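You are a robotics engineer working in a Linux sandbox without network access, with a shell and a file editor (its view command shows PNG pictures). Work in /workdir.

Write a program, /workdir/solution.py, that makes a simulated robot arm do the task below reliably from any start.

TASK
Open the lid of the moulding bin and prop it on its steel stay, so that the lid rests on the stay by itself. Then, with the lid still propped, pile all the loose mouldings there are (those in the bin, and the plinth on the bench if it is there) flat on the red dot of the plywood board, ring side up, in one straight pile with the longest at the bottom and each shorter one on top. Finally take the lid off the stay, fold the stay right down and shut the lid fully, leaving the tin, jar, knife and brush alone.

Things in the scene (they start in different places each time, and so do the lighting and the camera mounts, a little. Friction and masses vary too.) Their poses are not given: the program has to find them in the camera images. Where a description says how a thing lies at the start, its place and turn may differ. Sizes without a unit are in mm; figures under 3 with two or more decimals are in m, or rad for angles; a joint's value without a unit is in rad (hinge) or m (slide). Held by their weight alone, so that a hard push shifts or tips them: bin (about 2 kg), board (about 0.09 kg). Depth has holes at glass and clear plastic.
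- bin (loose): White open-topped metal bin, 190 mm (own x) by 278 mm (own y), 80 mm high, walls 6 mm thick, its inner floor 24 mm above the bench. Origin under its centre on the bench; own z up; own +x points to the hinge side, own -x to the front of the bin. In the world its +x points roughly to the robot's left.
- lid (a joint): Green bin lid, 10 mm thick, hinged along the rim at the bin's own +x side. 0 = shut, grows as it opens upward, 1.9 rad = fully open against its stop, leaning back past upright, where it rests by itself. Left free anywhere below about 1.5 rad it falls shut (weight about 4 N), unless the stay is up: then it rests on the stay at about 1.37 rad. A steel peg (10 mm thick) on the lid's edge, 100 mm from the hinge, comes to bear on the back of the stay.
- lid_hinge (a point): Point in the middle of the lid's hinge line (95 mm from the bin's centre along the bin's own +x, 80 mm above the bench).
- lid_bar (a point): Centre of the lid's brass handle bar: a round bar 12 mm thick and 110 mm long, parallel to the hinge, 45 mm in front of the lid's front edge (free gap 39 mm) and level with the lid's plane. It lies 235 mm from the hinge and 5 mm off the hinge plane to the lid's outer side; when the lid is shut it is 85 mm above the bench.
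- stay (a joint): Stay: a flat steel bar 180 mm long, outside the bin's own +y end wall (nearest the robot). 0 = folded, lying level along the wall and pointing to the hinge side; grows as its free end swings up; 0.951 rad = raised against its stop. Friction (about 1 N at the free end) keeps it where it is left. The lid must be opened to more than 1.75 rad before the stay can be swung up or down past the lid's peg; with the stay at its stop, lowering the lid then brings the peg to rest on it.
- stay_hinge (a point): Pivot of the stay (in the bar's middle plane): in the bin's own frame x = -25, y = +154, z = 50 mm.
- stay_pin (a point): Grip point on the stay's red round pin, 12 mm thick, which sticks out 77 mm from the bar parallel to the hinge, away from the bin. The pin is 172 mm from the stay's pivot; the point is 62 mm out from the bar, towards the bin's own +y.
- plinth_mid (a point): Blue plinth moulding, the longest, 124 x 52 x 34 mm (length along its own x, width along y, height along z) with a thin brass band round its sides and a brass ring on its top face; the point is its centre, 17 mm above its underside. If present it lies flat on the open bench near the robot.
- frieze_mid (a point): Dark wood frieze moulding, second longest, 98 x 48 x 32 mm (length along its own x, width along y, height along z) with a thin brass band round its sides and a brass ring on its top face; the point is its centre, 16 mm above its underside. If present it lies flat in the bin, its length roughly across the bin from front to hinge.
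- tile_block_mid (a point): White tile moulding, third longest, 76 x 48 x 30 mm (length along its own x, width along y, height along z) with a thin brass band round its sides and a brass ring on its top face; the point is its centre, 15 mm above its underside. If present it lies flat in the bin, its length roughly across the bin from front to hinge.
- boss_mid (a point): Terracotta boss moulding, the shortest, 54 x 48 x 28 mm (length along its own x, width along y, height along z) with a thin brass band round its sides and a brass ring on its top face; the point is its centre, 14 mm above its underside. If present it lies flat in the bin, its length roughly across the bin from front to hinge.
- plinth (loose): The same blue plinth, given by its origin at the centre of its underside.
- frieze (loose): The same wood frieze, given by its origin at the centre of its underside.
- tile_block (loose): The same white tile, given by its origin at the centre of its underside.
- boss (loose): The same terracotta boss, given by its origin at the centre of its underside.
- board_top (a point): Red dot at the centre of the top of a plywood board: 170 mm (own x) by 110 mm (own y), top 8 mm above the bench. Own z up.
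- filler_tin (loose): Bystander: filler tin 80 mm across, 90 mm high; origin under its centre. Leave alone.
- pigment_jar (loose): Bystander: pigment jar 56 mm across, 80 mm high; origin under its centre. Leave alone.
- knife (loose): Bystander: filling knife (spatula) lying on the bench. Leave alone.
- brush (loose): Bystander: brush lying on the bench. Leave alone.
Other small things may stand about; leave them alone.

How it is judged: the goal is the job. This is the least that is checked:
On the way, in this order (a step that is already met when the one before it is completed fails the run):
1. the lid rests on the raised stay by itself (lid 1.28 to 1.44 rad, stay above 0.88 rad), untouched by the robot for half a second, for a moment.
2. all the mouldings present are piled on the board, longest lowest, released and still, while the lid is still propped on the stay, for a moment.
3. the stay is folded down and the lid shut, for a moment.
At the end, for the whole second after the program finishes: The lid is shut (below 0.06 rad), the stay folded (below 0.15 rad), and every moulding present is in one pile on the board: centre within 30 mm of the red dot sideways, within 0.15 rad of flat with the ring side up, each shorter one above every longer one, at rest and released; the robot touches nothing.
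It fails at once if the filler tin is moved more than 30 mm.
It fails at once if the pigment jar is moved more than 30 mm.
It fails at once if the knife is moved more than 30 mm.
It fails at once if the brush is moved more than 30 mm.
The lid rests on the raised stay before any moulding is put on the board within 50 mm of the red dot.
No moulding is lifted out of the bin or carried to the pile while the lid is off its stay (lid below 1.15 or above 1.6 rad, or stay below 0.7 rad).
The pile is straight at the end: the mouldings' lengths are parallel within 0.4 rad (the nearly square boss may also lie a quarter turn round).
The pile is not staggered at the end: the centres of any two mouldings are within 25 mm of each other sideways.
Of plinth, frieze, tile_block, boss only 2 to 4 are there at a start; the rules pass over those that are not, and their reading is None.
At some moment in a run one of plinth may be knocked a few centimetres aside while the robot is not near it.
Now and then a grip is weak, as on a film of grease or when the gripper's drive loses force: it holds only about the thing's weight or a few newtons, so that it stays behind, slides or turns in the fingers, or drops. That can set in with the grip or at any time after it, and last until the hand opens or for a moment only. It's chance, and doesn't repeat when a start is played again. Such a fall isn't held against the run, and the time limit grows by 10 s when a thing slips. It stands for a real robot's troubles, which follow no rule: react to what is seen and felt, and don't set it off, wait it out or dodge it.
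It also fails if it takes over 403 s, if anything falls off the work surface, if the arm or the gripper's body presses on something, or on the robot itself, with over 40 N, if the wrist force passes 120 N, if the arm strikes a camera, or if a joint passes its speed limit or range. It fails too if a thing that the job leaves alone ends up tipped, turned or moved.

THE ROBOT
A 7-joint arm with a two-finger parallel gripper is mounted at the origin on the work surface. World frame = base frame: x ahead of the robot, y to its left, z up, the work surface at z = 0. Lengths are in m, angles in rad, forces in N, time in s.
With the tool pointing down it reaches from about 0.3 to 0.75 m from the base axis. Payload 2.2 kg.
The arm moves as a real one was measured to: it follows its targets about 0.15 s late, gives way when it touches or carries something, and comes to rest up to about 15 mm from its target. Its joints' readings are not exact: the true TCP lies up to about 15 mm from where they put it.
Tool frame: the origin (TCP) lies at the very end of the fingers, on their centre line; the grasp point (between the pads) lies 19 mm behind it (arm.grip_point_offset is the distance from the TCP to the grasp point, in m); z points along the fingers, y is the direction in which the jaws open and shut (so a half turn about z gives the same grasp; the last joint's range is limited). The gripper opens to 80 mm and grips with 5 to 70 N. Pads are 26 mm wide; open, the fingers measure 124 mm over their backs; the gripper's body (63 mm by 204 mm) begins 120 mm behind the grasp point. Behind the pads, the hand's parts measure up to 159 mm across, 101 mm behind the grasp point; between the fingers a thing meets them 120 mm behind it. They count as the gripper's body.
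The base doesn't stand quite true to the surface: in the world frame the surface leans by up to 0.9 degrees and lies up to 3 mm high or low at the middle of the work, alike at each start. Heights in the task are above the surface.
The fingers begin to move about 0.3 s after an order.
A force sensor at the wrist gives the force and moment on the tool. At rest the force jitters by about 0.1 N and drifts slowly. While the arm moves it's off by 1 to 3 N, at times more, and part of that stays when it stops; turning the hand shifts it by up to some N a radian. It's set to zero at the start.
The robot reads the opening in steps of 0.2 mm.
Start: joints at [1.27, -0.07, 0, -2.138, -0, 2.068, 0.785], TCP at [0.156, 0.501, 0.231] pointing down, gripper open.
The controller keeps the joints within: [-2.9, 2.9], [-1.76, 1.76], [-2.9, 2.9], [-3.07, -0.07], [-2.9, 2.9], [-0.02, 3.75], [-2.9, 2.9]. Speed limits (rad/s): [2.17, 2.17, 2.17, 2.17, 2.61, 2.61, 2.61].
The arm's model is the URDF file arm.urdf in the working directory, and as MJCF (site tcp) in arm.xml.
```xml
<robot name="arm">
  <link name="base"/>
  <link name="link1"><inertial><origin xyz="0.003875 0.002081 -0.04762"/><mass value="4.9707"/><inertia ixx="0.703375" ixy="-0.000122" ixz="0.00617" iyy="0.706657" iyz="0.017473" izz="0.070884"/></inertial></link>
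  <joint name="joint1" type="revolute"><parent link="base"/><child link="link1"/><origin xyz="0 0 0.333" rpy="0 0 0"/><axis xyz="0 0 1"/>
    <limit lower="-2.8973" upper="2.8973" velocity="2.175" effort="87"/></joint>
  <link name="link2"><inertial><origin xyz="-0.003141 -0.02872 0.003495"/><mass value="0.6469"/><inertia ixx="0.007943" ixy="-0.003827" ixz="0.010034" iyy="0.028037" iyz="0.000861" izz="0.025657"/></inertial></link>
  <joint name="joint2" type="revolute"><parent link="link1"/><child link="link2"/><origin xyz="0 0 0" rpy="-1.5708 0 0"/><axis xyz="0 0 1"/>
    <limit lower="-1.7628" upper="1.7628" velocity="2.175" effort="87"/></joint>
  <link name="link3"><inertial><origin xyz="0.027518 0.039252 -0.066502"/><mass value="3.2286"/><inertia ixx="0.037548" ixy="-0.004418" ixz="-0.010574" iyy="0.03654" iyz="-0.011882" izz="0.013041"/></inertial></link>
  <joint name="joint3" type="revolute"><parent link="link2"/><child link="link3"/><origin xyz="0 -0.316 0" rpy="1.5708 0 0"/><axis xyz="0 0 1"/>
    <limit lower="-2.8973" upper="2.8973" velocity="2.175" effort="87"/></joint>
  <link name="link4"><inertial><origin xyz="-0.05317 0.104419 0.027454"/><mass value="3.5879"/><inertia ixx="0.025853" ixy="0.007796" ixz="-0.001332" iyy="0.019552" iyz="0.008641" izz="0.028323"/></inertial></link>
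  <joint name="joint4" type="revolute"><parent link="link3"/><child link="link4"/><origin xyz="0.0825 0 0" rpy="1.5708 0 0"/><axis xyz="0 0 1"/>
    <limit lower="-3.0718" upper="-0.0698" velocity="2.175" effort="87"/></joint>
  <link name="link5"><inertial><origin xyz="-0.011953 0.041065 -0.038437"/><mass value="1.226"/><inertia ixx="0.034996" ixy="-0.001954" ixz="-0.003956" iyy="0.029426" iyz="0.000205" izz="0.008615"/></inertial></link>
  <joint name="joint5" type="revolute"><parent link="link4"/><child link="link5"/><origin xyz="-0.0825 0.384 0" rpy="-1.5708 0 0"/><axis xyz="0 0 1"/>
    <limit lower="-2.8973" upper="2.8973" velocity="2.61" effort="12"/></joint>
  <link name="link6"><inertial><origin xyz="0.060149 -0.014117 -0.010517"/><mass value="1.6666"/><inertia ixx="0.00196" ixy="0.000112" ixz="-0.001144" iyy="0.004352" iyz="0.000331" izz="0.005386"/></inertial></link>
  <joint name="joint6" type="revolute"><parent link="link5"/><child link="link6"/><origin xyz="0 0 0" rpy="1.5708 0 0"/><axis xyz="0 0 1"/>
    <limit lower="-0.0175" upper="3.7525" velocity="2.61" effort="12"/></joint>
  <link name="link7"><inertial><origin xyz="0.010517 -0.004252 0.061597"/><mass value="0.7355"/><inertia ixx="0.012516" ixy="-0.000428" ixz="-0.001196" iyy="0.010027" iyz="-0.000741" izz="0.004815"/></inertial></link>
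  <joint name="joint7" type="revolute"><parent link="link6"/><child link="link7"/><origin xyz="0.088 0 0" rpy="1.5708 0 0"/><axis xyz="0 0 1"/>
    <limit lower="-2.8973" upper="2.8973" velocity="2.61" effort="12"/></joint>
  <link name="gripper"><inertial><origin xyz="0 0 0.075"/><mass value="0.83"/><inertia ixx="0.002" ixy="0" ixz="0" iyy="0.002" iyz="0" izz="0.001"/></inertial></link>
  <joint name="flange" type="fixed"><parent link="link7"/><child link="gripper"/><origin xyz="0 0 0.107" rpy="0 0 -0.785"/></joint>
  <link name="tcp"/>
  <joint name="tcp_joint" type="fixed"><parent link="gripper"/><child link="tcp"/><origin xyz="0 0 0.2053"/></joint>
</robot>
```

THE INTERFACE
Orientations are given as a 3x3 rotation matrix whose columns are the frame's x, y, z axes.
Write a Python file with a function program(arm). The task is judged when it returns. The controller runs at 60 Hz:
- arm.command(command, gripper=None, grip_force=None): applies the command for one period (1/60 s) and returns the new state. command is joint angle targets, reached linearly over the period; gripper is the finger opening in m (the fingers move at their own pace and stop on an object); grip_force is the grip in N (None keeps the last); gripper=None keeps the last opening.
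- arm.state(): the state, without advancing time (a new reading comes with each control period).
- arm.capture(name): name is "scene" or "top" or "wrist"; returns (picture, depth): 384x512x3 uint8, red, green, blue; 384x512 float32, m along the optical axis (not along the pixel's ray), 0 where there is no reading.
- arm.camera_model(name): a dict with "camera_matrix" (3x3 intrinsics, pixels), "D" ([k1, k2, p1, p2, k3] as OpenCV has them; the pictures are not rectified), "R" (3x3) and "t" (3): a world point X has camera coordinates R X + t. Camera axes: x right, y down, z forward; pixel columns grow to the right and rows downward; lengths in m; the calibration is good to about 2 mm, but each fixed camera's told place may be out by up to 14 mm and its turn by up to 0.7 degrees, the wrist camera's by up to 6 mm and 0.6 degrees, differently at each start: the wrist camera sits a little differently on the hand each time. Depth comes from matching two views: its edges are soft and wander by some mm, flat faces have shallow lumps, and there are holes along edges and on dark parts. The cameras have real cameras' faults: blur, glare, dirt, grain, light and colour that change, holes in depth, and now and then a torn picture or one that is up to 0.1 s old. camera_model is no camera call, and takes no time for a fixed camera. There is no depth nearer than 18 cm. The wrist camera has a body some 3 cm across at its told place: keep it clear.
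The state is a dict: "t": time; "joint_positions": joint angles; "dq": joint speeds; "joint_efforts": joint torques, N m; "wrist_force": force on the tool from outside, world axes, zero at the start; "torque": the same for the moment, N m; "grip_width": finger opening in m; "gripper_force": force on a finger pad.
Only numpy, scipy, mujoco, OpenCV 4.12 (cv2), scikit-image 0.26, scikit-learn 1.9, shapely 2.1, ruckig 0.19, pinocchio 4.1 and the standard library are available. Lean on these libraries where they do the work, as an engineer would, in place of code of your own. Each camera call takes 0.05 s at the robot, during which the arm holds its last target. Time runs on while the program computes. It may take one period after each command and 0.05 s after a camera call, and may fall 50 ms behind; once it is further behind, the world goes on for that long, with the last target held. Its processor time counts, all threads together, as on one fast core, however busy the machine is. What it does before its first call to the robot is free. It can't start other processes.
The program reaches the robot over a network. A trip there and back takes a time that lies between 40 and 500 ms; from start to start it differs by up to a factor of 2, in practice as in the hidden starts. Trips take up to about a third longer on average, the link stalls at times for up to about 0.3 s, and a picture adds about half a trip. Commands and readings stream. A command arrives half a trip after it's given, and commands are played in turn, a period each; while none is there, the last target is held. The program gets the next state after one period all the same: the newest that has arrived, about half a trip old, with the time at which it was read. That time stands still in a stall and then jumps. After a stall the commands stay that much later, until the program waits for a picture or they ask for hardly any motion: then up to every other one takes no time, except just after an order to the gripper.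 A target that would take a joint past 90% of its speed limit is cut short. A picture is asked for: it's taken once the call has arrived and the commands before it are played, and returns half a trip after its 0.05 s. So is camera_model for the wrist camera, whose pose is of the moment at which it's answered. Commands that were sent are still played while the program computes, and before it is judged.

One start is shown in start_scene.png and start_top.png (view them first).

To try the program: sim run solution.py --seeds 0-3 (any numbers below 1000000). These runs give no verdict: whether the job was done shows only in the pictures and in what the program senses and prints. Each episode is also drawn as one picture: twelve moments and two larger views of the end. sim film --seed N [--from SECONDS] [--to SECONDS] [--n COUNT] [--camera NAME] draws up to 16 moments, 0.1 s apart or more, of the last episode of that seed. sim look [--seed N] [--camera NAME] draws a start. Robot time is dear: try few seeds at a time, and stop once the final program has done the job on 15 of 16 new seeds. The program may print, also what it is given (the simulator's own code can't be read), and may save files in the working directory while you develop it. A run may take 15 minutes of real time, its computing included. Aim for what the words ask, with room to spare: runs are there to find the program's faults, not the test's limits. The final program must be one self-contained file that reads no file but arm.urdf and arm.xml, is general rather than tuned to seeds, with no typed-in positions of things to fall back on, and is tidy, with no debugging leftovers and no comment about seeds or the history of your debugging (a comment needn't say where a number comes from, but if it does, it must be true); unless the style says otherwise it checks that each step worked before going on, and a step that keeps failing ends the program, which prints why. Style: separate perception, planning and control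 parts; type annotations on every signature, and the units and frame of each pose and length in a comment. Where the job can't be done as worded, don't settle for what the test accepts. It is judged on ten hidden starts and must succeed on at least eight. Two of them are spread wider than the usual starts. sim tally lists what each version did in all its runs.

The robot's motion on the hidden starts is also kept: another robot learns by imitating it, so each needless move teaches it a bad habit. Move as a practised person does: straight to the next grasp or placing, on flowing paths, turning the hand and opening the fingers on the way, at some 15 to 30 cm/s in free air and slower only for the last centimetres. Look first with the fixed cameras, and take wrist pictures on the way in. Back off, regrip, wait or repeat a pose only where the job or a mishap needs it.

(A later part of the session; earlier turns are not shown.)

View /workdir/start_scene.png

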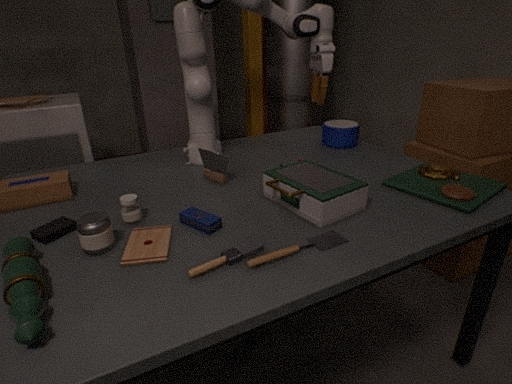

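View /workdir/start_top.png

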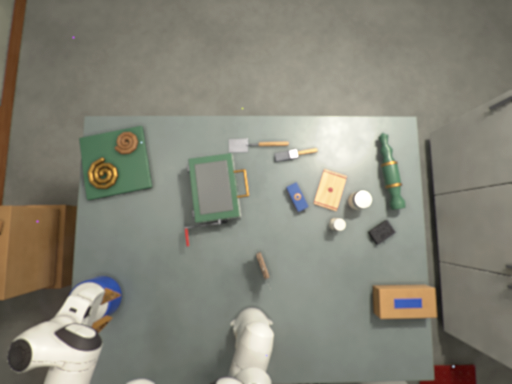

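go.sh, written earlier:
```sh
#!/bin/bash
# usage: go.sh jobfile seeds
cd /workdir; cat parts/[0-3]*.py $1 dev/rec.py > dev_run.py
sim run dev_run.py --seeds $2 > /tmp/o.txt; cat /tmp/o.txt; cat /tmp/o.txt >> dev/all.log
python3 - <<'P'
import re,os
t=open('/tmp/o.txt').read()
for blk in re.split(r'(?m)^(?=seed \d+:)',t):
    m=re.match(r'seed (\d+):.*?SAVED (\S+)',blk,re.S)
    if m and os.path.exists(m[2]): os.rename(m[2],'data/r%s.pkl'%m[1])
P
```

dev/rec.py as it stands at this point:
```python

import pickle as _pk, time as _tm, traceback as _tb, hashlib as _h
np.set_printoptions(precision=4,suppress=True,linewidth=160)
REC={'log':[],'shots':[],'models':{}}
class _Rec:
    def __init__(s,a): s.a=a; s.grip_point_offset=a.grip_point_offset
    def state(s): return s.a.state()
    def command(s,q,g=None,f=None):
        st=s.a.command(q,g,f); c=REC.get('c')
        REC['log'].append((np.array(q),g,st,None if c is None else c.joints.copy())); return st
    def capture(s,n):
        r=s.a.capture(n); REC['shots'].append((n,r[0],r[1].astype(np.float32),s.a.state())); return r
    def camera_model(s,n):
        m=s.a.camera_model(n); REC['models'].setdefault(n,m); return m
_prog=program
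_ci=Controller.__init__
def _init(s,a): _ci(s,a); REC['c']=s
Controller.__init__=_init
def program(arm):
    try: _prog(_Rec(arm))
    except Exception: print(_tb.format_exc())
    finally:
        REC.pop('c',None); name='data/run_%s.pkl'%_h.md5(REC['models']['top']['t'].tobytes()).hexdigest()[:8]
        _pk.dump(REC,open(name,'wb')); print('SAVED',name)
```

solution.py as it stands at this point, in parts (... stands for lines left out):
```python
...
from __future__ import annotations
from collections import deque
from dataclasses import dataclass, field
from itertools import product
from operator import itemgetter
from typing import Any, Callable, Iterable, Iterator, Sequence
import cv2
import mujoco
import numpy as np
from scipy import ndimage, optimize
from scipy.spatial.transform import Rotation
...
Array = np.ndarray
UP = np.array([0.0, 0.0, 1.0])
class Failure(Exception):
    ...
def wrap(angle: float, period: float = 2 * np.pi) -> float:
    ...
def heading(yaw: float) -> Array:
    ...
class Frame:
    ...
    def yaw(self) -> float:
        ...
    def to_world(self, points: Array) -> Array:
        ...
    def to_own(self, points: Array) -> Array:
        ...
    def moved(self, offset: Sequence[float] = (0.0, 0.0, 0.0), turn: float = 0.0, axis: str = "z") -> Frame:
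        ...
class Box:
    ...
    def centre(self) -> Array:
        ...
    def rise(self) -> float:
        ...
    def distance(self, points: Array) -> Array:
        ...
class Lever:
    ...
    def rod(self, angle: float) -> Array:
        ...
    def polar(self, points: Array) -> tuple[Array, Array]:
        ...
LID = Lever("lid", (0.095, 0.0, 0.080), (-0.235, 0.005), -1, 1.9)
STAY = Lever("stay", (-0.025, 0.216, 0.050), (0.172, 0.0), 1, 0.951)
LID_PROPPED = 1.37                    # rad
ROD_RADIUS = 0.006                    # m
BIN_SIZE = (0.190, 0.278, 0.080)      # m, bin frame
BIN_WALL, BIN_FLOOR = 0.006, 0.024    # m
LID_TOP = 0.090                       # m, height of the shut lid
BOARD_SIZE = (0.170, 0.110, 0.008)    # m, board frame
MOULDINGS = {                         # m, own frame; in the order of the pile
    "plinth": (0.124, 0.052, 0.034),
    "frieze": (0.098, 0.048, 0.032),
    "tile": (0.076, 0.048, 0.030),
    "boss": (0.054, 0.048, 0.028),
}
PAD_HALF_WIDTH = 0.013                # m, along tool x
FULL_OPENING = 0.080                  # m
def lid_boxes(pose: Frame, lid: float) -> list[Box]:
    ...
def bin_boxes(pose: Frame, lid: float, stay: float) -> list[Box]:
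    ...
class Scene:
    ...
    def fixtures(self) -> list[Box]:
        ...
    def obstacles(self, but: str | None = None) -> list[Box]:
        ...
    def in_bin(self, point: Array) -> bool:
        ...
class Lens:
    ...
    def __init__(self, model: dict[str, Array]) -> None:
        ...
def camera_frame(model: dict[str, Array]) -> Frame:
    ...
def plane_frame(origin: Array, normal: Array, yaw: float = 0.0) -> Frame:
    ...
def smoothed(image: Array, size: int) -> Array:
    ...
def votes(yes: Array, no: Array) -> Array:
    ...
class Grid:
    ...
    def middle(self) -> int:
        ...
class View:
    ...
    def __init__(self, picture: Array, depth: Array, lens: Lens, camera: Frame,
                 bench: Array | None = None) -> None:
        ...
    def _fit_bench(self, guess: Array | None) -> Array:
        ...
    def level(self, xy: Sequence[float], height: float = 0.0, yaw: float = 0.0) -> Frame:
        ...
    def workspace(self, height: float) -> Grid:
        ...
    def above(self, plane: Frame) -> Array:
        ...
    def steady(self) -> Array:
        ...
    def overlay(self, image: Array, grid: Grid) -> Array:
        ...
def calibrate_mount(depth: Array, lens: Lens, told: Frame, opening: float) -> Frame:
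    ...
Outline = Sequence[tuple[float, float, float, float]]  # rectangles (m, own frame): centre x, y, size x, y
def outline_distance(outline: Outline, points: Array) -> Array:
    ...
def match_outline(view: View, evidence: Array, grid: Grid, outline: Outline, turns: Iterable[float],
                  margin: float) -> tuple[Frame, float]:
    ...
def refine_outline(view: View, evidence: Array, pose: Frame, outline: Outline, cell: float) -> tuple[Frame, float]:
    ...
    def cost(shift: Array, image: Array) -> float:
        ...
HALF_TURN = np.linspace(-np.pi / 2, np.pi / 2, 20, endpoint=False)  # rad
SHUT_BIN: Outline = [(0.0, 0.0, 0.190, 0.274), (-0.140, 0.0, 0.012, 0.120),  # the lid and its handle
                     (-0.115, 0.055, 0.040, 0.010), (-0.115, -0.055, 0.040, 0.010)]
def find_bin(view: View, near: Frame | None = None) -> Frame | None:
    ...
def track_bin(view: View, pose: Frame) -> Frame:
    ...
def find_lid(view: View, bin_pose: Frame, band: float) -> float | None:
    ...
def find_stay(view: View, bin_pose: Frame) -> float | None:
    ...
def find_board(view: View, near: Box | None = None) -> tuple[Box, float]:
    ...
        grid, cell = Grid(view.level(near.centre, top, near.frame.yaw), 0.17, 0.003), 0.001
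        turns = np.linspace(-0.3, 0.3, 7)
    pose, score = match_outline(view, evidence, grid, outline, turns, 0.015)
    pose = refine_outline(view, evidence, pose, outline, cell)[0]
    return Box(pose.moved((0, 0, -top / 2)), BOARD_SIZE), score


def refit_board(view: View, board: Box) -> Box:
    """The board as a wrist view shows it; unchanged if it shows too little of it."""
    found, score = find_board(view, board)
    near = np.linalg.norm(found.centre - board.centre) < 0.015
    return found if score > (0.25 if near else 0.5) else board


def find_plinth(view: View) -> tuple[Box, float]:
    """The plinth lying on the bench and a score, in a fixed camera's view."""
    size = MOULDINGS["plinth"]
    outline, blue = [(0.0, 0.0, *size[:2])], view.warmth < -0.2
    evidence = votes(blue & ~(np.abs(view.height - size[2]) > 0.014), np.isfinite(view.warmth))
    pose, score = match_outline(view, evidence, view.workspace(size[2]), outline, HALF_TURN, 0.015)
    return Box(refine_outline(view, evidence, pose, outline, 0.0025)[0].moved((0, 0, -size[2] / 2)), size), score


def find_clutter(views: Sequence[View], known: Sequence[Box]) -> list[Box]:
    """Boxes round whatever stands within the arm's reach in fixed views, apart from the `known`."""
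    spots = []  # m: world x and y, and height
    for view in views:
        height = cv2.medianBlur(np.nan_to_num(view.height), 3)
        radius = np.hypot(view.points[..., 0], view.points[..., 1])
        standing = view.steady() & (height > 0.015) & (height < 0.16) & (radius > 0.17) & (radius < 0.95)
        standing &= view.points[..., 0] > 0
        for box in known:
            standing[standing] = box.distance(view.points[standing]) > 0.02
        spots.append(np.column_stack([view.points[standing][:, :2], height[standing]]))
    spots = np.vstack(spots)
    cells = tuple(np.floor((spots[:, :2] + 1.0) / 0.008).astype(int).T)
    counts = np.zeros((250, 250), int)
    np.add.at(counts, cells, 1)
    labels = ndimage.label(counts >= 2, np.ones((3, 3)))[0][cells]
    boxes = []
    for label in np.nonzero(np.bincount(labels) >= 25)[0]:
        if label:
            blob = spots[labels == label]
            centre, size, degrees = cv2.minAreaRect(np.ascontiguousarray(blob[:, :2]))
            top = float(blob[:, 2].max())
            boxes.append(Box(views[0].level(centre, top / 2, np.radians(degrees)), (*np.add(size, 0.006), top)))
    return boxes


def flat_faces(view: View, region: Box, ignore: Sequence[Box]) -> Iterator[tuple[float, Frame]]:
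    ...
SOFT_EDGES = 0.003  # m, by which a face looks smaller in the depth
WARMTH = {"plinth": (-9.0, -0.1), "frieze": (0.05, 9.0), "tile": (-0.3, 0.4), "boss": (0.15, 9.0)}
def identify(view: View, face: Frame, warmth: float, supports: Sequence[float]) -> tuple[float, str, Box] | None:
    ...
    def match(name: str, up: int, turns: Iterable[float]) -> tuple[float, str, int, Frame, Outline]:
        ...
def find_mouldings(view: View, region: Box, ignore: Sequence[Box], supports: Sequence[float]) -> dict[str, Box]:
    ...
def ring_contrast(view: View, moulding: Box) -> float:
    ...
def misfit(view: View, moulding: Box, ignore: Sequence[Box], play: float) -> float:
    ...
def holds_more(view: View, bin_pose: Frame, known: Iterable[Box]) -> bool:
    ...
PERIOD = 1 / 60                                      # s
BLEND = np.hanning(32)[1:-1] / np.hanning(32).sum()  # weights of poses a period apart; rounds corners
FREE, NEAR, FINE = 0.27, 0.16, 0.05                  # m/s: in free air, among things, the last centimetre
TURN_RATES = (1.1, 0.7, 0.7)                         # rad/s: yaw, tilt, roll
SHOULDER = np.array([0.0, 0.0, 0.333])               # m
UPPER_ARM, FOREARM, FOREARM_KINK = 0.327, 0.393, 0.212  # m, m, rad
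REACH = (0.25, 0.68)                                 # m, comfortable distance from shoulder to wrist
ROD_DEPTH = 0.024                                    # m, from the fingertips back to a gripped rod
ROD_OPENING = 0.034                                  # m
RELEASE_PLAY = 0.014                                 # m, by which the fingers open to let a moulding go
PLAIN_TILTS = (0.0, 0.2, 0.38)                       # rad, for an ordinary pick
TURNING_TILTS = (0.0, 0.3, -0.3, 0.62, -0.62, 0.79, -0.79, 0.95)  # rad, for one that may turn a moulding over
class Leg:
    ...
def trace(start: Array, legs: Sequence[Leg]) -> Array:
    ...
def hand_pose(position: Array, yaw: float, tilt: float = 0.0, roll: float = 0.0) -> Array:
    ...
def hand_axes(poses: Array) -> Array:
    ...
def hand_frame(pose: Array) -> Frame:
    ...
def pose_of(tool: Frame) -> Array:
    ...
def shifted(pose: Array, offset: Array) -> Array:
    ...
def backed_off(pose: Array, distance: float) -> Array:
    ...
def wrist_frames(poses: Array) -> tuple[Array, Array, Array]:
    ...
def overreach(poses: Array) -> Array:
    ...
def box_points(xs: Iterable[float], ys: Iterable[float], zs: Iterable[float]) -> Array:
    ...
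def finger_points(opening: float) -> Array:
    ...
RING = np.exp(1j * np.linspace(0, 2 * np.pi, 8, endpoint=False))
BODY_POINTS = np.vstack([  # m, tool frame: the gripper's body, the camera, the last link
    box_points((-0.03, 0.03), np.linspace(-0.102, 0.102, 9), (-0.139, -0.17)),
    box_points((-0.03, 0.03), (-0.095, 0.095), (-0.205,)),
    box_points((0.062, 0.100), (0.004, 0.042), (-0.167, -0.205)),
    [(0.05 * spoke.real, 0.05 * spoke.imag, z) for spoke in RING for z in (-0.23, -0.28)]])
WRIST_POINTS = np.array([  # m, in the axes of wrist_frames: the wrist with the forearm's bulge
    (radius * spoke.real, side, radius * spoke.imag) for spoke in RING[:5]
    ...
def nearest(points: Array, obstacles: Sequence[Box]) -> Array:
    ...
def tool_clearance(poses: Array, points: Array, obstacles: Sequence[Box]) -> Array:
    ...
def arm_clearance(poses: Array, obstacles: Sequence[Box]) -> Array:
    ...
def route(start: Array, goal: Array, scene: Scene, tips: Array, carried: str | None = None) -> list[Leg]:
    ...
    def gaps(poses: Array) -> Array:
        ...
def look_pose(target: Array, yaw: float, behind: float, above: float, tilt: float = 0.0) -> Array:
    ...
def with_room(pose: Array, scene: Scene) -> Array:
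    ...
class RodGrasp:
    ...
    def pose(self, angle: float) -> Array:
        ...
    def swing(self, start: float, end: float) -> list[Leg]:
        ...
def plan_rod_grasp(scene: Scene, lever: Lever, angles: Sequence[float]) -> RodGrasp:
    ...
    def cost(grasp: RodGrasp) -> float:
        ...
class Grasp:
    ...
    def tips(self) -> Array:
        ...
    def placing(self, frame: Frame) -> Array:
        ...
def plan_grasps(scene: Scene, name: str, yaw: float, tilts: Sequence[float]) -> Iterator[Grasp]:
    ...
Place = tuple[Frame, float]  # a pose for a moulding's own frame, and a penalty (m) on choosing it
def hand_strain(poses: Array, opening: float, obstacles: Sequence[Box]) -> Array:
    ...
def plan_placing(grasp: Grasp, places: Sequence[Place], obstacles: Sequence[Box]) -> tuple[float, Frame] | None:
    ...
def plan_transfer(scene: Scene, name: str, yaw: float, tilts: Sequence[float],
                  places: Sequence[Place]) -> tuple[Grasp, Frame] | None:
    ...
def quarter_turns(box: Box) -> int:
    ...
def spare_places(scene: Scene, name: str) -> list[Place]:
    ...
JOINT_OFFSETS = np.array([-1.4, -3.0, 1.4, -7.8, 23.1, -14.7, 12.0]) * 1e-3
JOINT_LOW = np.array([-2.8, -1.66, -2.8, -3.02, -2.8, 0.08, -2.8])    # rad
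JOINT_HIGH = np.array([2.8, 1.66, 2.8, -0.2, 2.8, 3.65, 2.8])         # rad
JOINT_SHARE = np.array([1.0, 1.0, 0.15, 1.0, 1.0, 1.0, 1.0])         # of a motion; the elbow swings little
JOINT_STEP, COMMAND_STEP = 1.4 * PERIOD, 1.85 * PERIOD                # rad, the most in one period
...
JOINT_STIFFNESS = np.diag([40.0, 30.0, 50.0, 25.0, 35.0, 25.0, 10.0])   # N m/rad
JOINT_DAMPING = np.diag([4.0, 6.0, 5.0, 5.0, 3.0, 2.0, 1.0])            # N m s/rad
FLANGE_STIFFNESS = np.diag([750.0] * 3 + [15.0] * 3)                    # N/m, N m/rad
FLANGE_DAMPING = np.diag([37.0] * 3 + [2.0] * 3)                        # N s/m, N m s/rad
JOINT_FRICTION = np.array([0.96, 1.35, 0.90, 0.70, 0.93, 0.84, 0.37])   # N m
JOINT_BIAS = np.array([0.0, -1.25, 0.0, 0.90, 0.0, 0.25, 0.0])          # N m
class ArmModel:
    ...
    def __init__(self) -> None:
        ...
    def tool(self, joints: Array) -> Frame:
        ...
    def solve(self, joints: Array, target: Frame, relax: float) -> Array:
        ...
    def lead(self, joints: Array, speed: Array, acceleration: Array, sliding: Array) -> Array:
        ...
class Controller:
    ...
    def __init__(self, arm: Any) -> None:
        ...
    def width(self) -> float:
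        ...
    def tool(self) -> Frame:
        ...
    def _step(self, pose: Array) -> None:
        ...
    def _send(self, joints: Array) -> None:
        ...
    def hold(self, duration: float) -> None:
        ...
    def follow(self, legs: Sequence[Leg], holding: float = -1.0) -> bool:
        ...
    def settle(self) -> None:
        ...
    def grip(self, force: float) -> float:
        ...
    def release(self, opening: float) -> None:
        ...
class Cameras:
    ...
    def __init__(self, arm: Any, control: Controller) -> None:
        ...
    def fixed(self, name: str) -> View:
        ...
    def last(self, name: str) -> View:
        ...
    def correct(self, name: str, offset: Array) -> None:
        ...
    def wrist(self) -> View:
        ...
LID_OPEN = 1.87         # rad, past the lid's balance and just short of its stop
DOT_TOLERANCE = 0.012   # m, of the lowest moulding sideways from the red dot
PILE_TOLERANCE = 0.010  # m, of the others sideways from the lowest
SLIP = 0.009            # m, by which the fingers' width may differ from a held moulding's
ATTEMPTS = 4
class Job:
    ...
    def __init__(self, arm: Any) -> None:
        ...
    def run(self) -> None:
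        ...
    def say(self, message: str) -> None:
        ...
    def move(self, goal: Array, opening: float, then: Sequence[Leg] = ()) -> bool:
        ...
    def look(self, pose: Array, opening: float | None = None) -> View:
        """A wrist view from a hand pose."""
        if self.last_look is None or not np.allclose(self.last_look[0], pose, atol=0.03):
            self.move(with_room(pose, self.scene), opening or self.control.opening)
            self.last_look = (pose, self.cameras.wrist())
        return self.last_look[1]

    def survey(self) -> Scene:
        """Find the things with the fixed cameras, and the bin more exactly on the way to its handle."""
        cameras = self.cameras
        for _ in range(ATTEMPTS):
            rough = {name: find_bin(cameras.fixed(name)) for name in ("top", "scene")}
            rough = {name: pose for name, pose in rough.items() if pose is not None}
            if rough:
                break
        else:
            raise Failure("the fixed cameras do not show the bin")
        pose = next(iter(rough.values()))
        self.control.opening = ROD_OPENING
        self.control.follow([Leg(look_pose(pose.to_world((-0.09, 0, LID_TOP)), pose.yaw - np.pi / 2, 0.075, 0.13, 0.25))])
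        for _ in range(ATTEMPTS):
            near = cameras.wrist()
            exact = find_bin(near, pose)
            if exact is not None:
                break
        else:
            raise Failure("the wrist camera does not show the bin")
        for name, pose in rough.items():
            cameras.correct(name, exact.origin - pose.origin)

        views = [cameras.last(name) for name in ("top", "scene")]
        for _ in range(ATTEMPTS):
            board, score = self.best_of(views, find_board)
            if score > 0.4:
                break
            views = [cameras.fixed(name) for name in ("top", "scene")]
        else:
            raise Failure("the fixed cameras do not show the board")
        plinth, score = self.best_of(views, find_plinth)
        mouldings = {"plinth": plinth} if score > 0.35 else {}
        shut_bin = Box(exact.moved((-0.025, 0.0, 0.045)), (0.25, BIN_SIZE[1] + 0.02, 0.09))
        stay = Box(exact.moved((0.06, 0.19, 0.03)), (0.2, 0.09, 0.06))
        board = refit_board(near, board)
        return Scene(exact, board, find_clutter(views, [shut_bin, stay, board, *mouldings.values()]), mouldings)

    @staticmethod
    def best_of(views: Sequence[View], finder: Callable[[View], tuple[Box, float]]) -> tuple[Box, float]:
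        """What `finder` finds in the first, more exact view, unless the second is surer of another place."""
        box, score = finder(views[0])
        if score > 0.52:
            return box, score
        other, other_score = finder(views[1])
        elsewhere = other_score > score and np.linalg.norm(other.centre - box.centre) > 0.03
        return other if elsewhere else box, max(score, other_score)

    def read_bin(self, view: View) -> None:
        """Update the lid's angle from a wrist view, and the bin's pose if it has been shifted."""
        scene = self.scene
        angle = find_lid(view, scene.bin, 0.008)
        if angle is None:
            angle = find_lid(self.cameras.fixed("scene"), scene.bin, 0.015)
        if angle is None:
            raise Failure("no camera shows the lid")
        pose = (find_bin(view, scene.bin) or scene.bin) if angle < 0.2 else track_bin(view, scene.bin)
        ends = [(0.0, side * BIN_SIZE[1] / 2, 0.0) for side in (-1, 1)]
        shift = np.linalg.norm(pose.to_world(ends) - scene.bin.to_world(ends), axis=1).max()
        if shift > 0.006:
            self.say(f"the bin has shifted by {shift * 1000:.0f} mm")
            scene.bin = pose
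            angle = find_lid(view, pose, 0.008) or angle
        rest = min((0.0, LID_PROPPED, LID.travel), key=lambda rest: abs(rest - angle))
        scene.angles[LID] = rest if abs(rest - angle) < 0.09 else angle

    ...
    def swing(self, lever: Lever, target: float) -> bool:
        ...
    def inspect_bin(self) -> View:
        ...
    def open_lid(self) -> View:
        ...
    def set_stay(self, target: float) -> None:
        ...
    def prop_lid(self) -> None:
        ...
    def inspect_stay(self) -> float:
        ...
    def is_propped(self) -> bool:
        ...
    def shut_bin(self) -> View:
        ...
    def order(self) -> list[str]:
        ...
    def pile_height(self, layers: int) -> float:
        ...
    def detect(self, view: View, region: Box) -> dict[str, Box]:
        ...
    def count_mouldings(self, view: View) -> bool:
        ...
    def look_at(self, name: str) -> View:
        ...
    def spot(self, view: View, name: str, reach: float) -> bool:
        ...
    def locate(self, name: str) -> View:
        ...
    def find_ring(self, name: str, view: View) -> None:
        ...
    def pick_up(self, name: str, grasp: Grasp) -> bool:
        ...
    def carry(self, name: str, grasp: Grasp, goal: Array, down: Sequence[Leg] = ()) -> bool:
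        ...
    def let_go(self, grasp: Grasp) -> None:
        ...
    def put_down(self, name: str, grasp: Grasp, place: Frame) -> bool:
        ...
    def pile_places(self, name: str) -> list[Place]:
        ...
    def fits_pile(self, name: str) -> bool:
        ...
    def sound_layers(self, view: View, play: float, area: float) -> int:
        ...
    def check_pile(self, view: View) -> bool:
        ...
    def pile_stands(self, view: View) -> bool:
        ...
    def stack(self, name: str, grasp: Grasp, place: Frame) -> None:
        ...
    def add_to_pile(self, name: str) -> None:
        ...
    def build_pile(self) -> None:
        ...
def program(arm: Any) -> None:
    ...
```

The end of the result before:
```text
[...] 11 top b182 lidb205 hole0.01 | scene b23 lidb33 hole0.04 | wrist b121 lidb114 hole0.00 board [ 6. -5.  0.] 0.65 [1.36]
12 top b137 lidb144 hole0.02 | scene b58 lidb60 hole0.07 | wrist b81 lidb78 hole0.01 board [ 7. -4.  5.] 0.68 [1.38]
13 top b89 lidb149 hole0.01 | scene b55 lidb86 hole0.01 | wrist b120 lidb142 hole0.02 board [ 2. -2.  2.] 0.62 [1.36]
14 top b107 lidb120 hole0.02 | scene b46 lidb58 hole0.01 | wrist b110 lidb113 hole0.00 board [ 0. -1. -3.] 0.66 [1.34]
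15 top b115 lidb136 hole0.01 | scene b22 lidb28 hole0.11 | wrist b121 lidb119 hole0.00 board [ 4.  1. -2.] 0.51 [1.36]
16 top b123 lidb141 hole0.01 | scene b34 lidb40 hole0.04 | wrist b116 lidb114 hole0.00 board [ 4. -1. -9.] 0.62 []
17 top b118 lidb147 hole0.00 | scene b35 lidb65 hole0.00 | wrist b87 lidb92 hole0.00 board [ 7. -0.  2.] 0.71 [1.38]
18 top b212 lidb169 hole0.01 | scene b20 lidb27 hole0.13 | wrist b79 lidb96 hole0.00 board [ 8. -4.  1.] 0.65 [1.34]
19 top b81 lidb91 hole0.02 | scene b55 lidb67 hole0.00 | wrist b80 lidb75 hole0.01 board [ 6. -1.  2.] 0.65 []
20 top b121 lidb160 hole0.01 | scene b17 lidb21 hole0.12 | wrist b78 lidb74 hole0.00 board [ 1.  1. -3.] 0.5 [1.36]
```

```bash
cd /workdir && python3 - <<'E'
p='parts/4_job.py';s=open(p).read()
old=s[s.index("    def survey"):s.index("    def read_bin")]
new='''    def survey(self) -> Scene:
        """Find the things with the fixed cameras, and the bin more exactly on the way to its handle."""
        cameras = self.cameras
        for _ in range(ATTEMPTS):
            top, side = cameras.fixed("top"), cameras.fixed("scene")
            from_top = find_bin(top)
            rough = from_top or find_bin(side)
            if rough is not None:
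                break
        else:
            raise Failure("the fixed cameras do not show the bin")
        self.control.opening = ROD_OPENING
        pose = look_pose(rough.to_world((-0.09, 0, LID_TOP)), rough.yaw - np.pi / 2, 0.075, 0.13, 0.25)
        self.control.follow([Leg(pose)])
        for _ in range(ATTEMPTS):
            near = cameras.wrist()
            exact = find_bin(near, rough)
            if exact is not None:
                break
        else:
            raise Failure("the wrist camera does not show the bin")
        cameras.correct("scene", wall_offset(side, exact))
        if from_top is not None and np.linalg.norm(exact.origin - from_top.origin) < 0.035:
            cameras.correct("top", exact.origin - from_top.origin)
        return self.survey_bench(exact, near)

    def survey_bench(self, bin_pose: Frame, near: View) -> Scene:
        """Find what lies round the bin, in the fixed cameras' last pictures and the wrist view `near`."""
        views = [self.cameras.last(name) for name in ("top", "scene")]
        for _ in range(ATTEMPTS):
            board = agreed_board(*views)
            if board is not None:
                break
            views = [self.cameras.fixed(name) for name in ("top", "scene")]
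        else:
            raise Failure("the fixed cameras do not show the board")
        plinths = list(filter(None, map(find_plinth, views)))
        plinths = plinths or list(filter(None, [find_plinth(self.cameras.fixed("top"))]))
        shut_bin = Box(bin_pose.moved((-0.025, 0.0, 0.045)), (0.25, BIN_SIZE[1] + 0.02, 0.09))
        stay = Box(bin_pose.moved((0.06, 0.19, 0.03)), (0.2, 0.09, 0.06))
        clutter = find_clutter(views, [shut_bin, stay, board, *plinths])
        return Scene(bin_pose, refit_board(near, board), clutter, {"plinth": plinths[0]} if plinths else {})

'''
s=s.replace(old,new)
open(p,'w').write(s)
p='parts/1_perc.py';s=open(p).read()
old=s[s.index("def find_plinth"):s.index("def find_clutter")]
new='''def find_plinth(view: View) -> Box | None:
    """The plinth, if a fixed camera's view shows it lying on the bench."""
    size = MOULDINGS["plinth"]
    outline, blue = [(0.0, 0.0, *size[:2])], view.warmth < -0.2
    evidence = votes(blue & ~(np.abs(view.height - size[2]) > 0.014), np.isfinite(view.warmth))
    top, score = match_outline(view, evidence, view.workspace(size[2]), outline, HALF_TURN, 0.015)
    if score < 0.35:
        return None
    return Box(refine_outline(view, evidence, top, outline, 0.0025)[0].moved((0, 0, -size[2] / 2)), size)


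'''
s=s.replace(old,new)
s=s.replace('''def refit_board(''','''def agreed_board(top: View, side: View) -> Box | None:
    """The board as the top view has it, unless the less exact side view is surer of another place."""
    board, score = find_board(top)
    if score < 0.52:
        other, other_score = find_board(side)
        if other_score > score and np.linalg.norm(other.centre - board.centre) > 0.03:
            board = other
        score = max(score, other_score)
    return board if score > 0.4 else None


def refit_board(''')
open(p,'w').write(s)
p='dev/rec.py';s=open(p).read()
s=s.replace("r[1].astype(np.float32),s.a.state())); return r","r[1].astype(np.float32),s.a.state())) if len(REC['shots'])<45 else 0; return r")
open(p,'w').write(s)
E
cat parts/[0-4]*.py > solution.py; awk 'length>120{print FILENAME": "FNR": "length}' parts/*.py; python3 -m pyflakes solution.py 2>&1 | head; dev/go.sh dev/dbg.py 21-24 | grep -v -e SAVED -e printed
```

```text
solution.py:13:1: 'typing.Callable' imported but unused
seed 21: ran (102.86 s, 1.98 s of it while the program computed)
  peaks (forces smoothed over 0.04 s; joint_speed as a share of its limit): {'wrist_N': 9.2, 'joint_speed': 0.64}
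       bin [0.59 0.27 0.  ] 0.05 board [-391.  -45.    4.]
      10.8 s  in the bin: boss, frieze
      24.2 s  the lid rests on the stay
       grasp 24.2 plinth [-408.  191.   14.] up [-0.01 -0.    1.  ] ypr [ 0.33  0.   -0.  ] open 0.064 d 9 arm [40. 40.] fing 5 over 0 to [ 0.65 -0.11  0.02  0.42 -0.   -0.  ]
          misfit 31.2 0.124 top 0.013 164
       grasp 31.2 frieze [-28.   0.  40.] up [-0.01 -0.01  1.  ] ypr [0.02 0.   0.14] open 0.056 d 1 arm [14. 22.] fing 3 over 0 to [ 0.65 -0.11  0.06  0.42 -0.   -0.  ]
          misfit 40.0 0.124 top 0.013 179
          misfit 40.0 0.098 top 0.013 230
       grasp 40.0 boss [-28.  80.  39.] up [-0.01 -0.01  1.  ] ypr [-0.01  0.    0.14] open 0.056 d 1 arm [14. 25.] fing 3 over 0 to [ 0.65 -0.11  0.09  0.42  0.   -0.  ]
          misfit 44.8 0.124 wr 0.008 868
      44.8 s  the plinth does not lie right
       spot 50.3 frieze False moved 0
       spot 51.7 frieze True moved 21
       ring 0.341
       grasp 53.1 frieze [-409.  -34.   55.] up [-0.01 -0.    1.  ] ypr [ 0.43  0.   -0.  ] open 0.07 d 5 arm [40. 40.] fing 8 over 0 to [ 0.56  0.03  0.02  0.79 -0.    0.  ]
       spot 59.3 plinth True moved 20
       ring 0.849
       grasp 59.3 plinth [-406.  -32.   23.] up [-0.01 -0.    1.  ] ypr [ 0.42  0.   -0.  ] open 0.074 d 9 arm [40. 40.] fing 8 over 0 to [ 0.65 -0.12  0.02  0.45 -0.   -0.  ]
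       grasp 64.8 frieze [-239.   42.   15.] up [-0.01  0.    1.  ] ypr [ 0.79 -0.    0.  ] open 0.06 d 9 arm [40. 40.] fing 6 over 0 to [ 0.65 -0.11  0.05  0.45  0.   -0.  ]
       grasp 72.8 boss [-69. 266.  14.] up [0.01 0.01 1.  ] ypr [-0.02  0.   -0.01] open 0.06 d 9 arm [38. 37.] fing 5 over 0 to [ 0.65 -0.11  0.08  0.45  0.   -0.  ]
      80.5 s  the pile is complete
      87.3 s  in the bin: nothing
     100.8 s  the stay is folded and the lid shut
     100.8 s  done
seed 22: ran (66.86 s, 1.07 s of it while the program computed)
  peaks (forces smoothed over 0.04 s; joint_speed as a share of its limit): {'wrist_N': 6.8, 'joint_speed': 0.57}
       bin [0.62 0.16 0.  ] 0.05 board [-363.   21.    4.]
      12.9 s  in the bin: boss, frieze
      26.2 s  the lid rests on the stay
       grasp 26.2 frieze [-31. -81.  40.] up [-0.01 -0.    1.  ] ypr [ 0.12 -0.    0.15] open 0.056 d -2 arm [ 8. 28.] fing 2 over 0 to [ 0.61 -0.2   0.03 -0.03  0.   -0.  ]
       grasp 34.0 boss [-31.  -2.  39.] up [-0.01 -0.    1.  ] ypr [0.05 0.   0.1 ] open 0.06 d -2 arm [10. 17.] fing 3 over 0 to [ 0.61 -0.2   0.06 -0.03  0.   -0.  ]
      42.6 s  the pile is complete
      50.1 s  in the bin: nothing
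      64.3 s  the stay is folded and the lid shut
      64.3 s  done
seed 23: ran (104.8 s, 1.82 s of it while the program computed)
  peaks (forces smoothed over 0.04 s; joint_speed as a share of its limit): {'wrist_N': 10.16, 'joint_speed': 0.55}
       bin [0.56 0.2  0.  ] 0.18 board [-439.   25.    4.]
      12.0 s  in the bin: boss, frieze
      25.6 s  the lid rests on the stay
       grasp 25.6 plinth [-257.  126.   15.] up [-0.02 -0.    1.  ] ypr [ 0.12  0.   -0.  ] open 0.074 d 9 arm [40. 40.] fing 6 over 0 to [ 0.62 -0.24  0.02 -0.15  0.   -0.01]
       grasp 33.2 frieze [-25. -77.  41.] up [-0.02 -0.    1.  ] ypr [0.2  0.   0.22] open 0.06 d -2 arm [12. 29.] fing 2 over 0 to [ 0.62 -0.24  0.06 -0.15 -0.   -0.01]
          misfit 43.2 0.124 top 0.013 432
          misfit 43.2 0.098 top 0.013 216
       grasp 43.2 boss [-26.   1.  39.] up [-0.02 -0.    1.  ] ypr [0.27 0.   0.15] open 0.06 d 1 arm [11. 18.] fing 3 over 0 to [ 0.62 -0.24  0.09 -0.15 -0.   -0.01]
          misfit 48.8 0.124 wr 0.008 200
      48.8 s  the plinth does not lie right
       spot 53.0 frieze True moved 16
       ring 0.362
       grasp 53.0 frieze [-442.   42.   57.] up [0.02 0.01 1.  ] ypr [-0.15  0.   -0.01] open 0.07 d 9 arm [40. 40.] fing 8 over 0 to [ 0.4  -0.24  0.02  0.    0.   -0.01]
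       spot 59.6 plinth True moved 15
       ring 0.797
       grasp 59.6 plinth [-438.   40.   23.] up [0.02 0.01 1.  ] ypr [-0.15  0.   -0.01] open 0.074 d 9 arm [40. 40.] fing 8 over 0 to [ 0.62 -0.23  0.02 -0.15 -0.   -0.01]
       grasp 65.8 frieze [-408.  238.   13.] up [0.02 0.   1.  ] ypr [ 0.01 -0.   -0.  ] open 0.07 d 5 arm [40. 40.] fing 8 over 0 to [ 0.62 -0.23  0.06 -0.15  0.   -0.01]
       grasp 73.9 boss [-233.   48.   14.] up [0.02 0.   1.  ] ypr [ 0.01 -0.   -0.  ] open 0.07 d 5 arm [40. 40.] fing 8 over 0 to [ 0.62 -0.23  0.09 -0.15  0.   -0.01]
      81.1 s  the pile is complete
      88.4 s  in the bin: nothing
     102.4 s  the stay is folded and the lid shut
     102.4 s  done
seed 24: ran (115.03 s, 2.23 s of it while the program computed)
  peaks (forces smoothed over 0.04 s; joint_speed as a share of its limit): {'wrist_N': 6.53, 'joint_speed': 0.74}
       bin [0.57 0.21 0.  ] -0.1 board [-414. -144.    4.]
      11.8 s  the bin has shifted by 8 mm
      11.8 s  in the bin: tile, boss
      25.7 s  the lid rests on the stay
       grasp 25.7 plinth [-348.  104.   18.] up [-0.01  0.    1.  ] ypr [0.06 0.   0.  ] open 0.074 d 9 arm [40. 40.] fing 9 over 0 to [ 0.67 -0.22  0.02 -0.1   0.   -0.  ]
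       grasp 33.6 tile [-28. -77.  40.] up [ 0.01 -0.    1.  ] ypr [-0.07  0.    0.15] open 0.056 d 1 arm [15. 23.] fing 3 over 0 to [ 0.67 -0.22  0.06 -0.1  -0.   -0.  ]
       grasp 43.3 boss [-31.   2.  39.] up [ 0.01 -0.    1.  ] ypr [-0.09  0.    0.1 ] open 0.056 d 5 arm [12. 18.] fing 2 over 0 to [ 0.67 -0.22  0.08 -0.1  -0.    0.  ]
          misfit 48.7 0.124 wr 0.008 924
      48.7 s  the plinth does not lie right
       spot 53.6 tile False moved 0
       spot 55.2 tile True moved 19
       spot 56.7 tile False moved 0
       ring 0.441
       grasp 59.9 tile [-409. -118.   58.] up [ 0.01 -0.    1.  ] ypr [-0.07 -0.    0.  ] open 0.07 d 9 arm [40. 40.] fing 7 over 0 to [ 0.46 -0.2   0.01 -0.    0.    0.  ]
       spot 66.5 plinth True moved 25
       ring 0.805
       grasp 66.5 plinth [-407. -113.   26.] up [0.01 0.   1.  ] ypr [-0.1  0.  -0. ] open 0.074 d 9 arm [40. 40.] fing 8 over 0 to [ 0.67 -0.22  0.02 -0.09  0.    0.  ]
       grasp 72.7 tile [-419.   78.   16.] up [-0.01  0.    1.  ] ypr [0.02 0.   0.  ] open 0.07 d 9 arm [40. 40.] fing 7 over 0 to [ 0.67 -0.22  0.05 -0.09 -0.    0.  ]
       grasp 81.3 boss [-213.   82.   15.] up [ 0.01 -0.    1.  ] ypr [0.02 0.   0.  ] open 0.06 d 9 arm [40. 40.] fing 6 over 0 to [ 0.67 -0.22  0.08 -0.09 -0.    0.  ]
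      88.8 s  the pile is complete
      98.0 s  in the bin: nothing
     112.5 s  the stay is folded and the lid shut
     112.5 s  done
seed 21 drawn, picture: /workdir/pics/film_62_21.png
seed 22 drawn, picture: /workdir/pics/film_62_22.png
seed 23 drawn, picture: /workdir/pics/film_62_23.png
seed 24 drawn, picture: /workdir/pics/film_62_24.png
4 run
```

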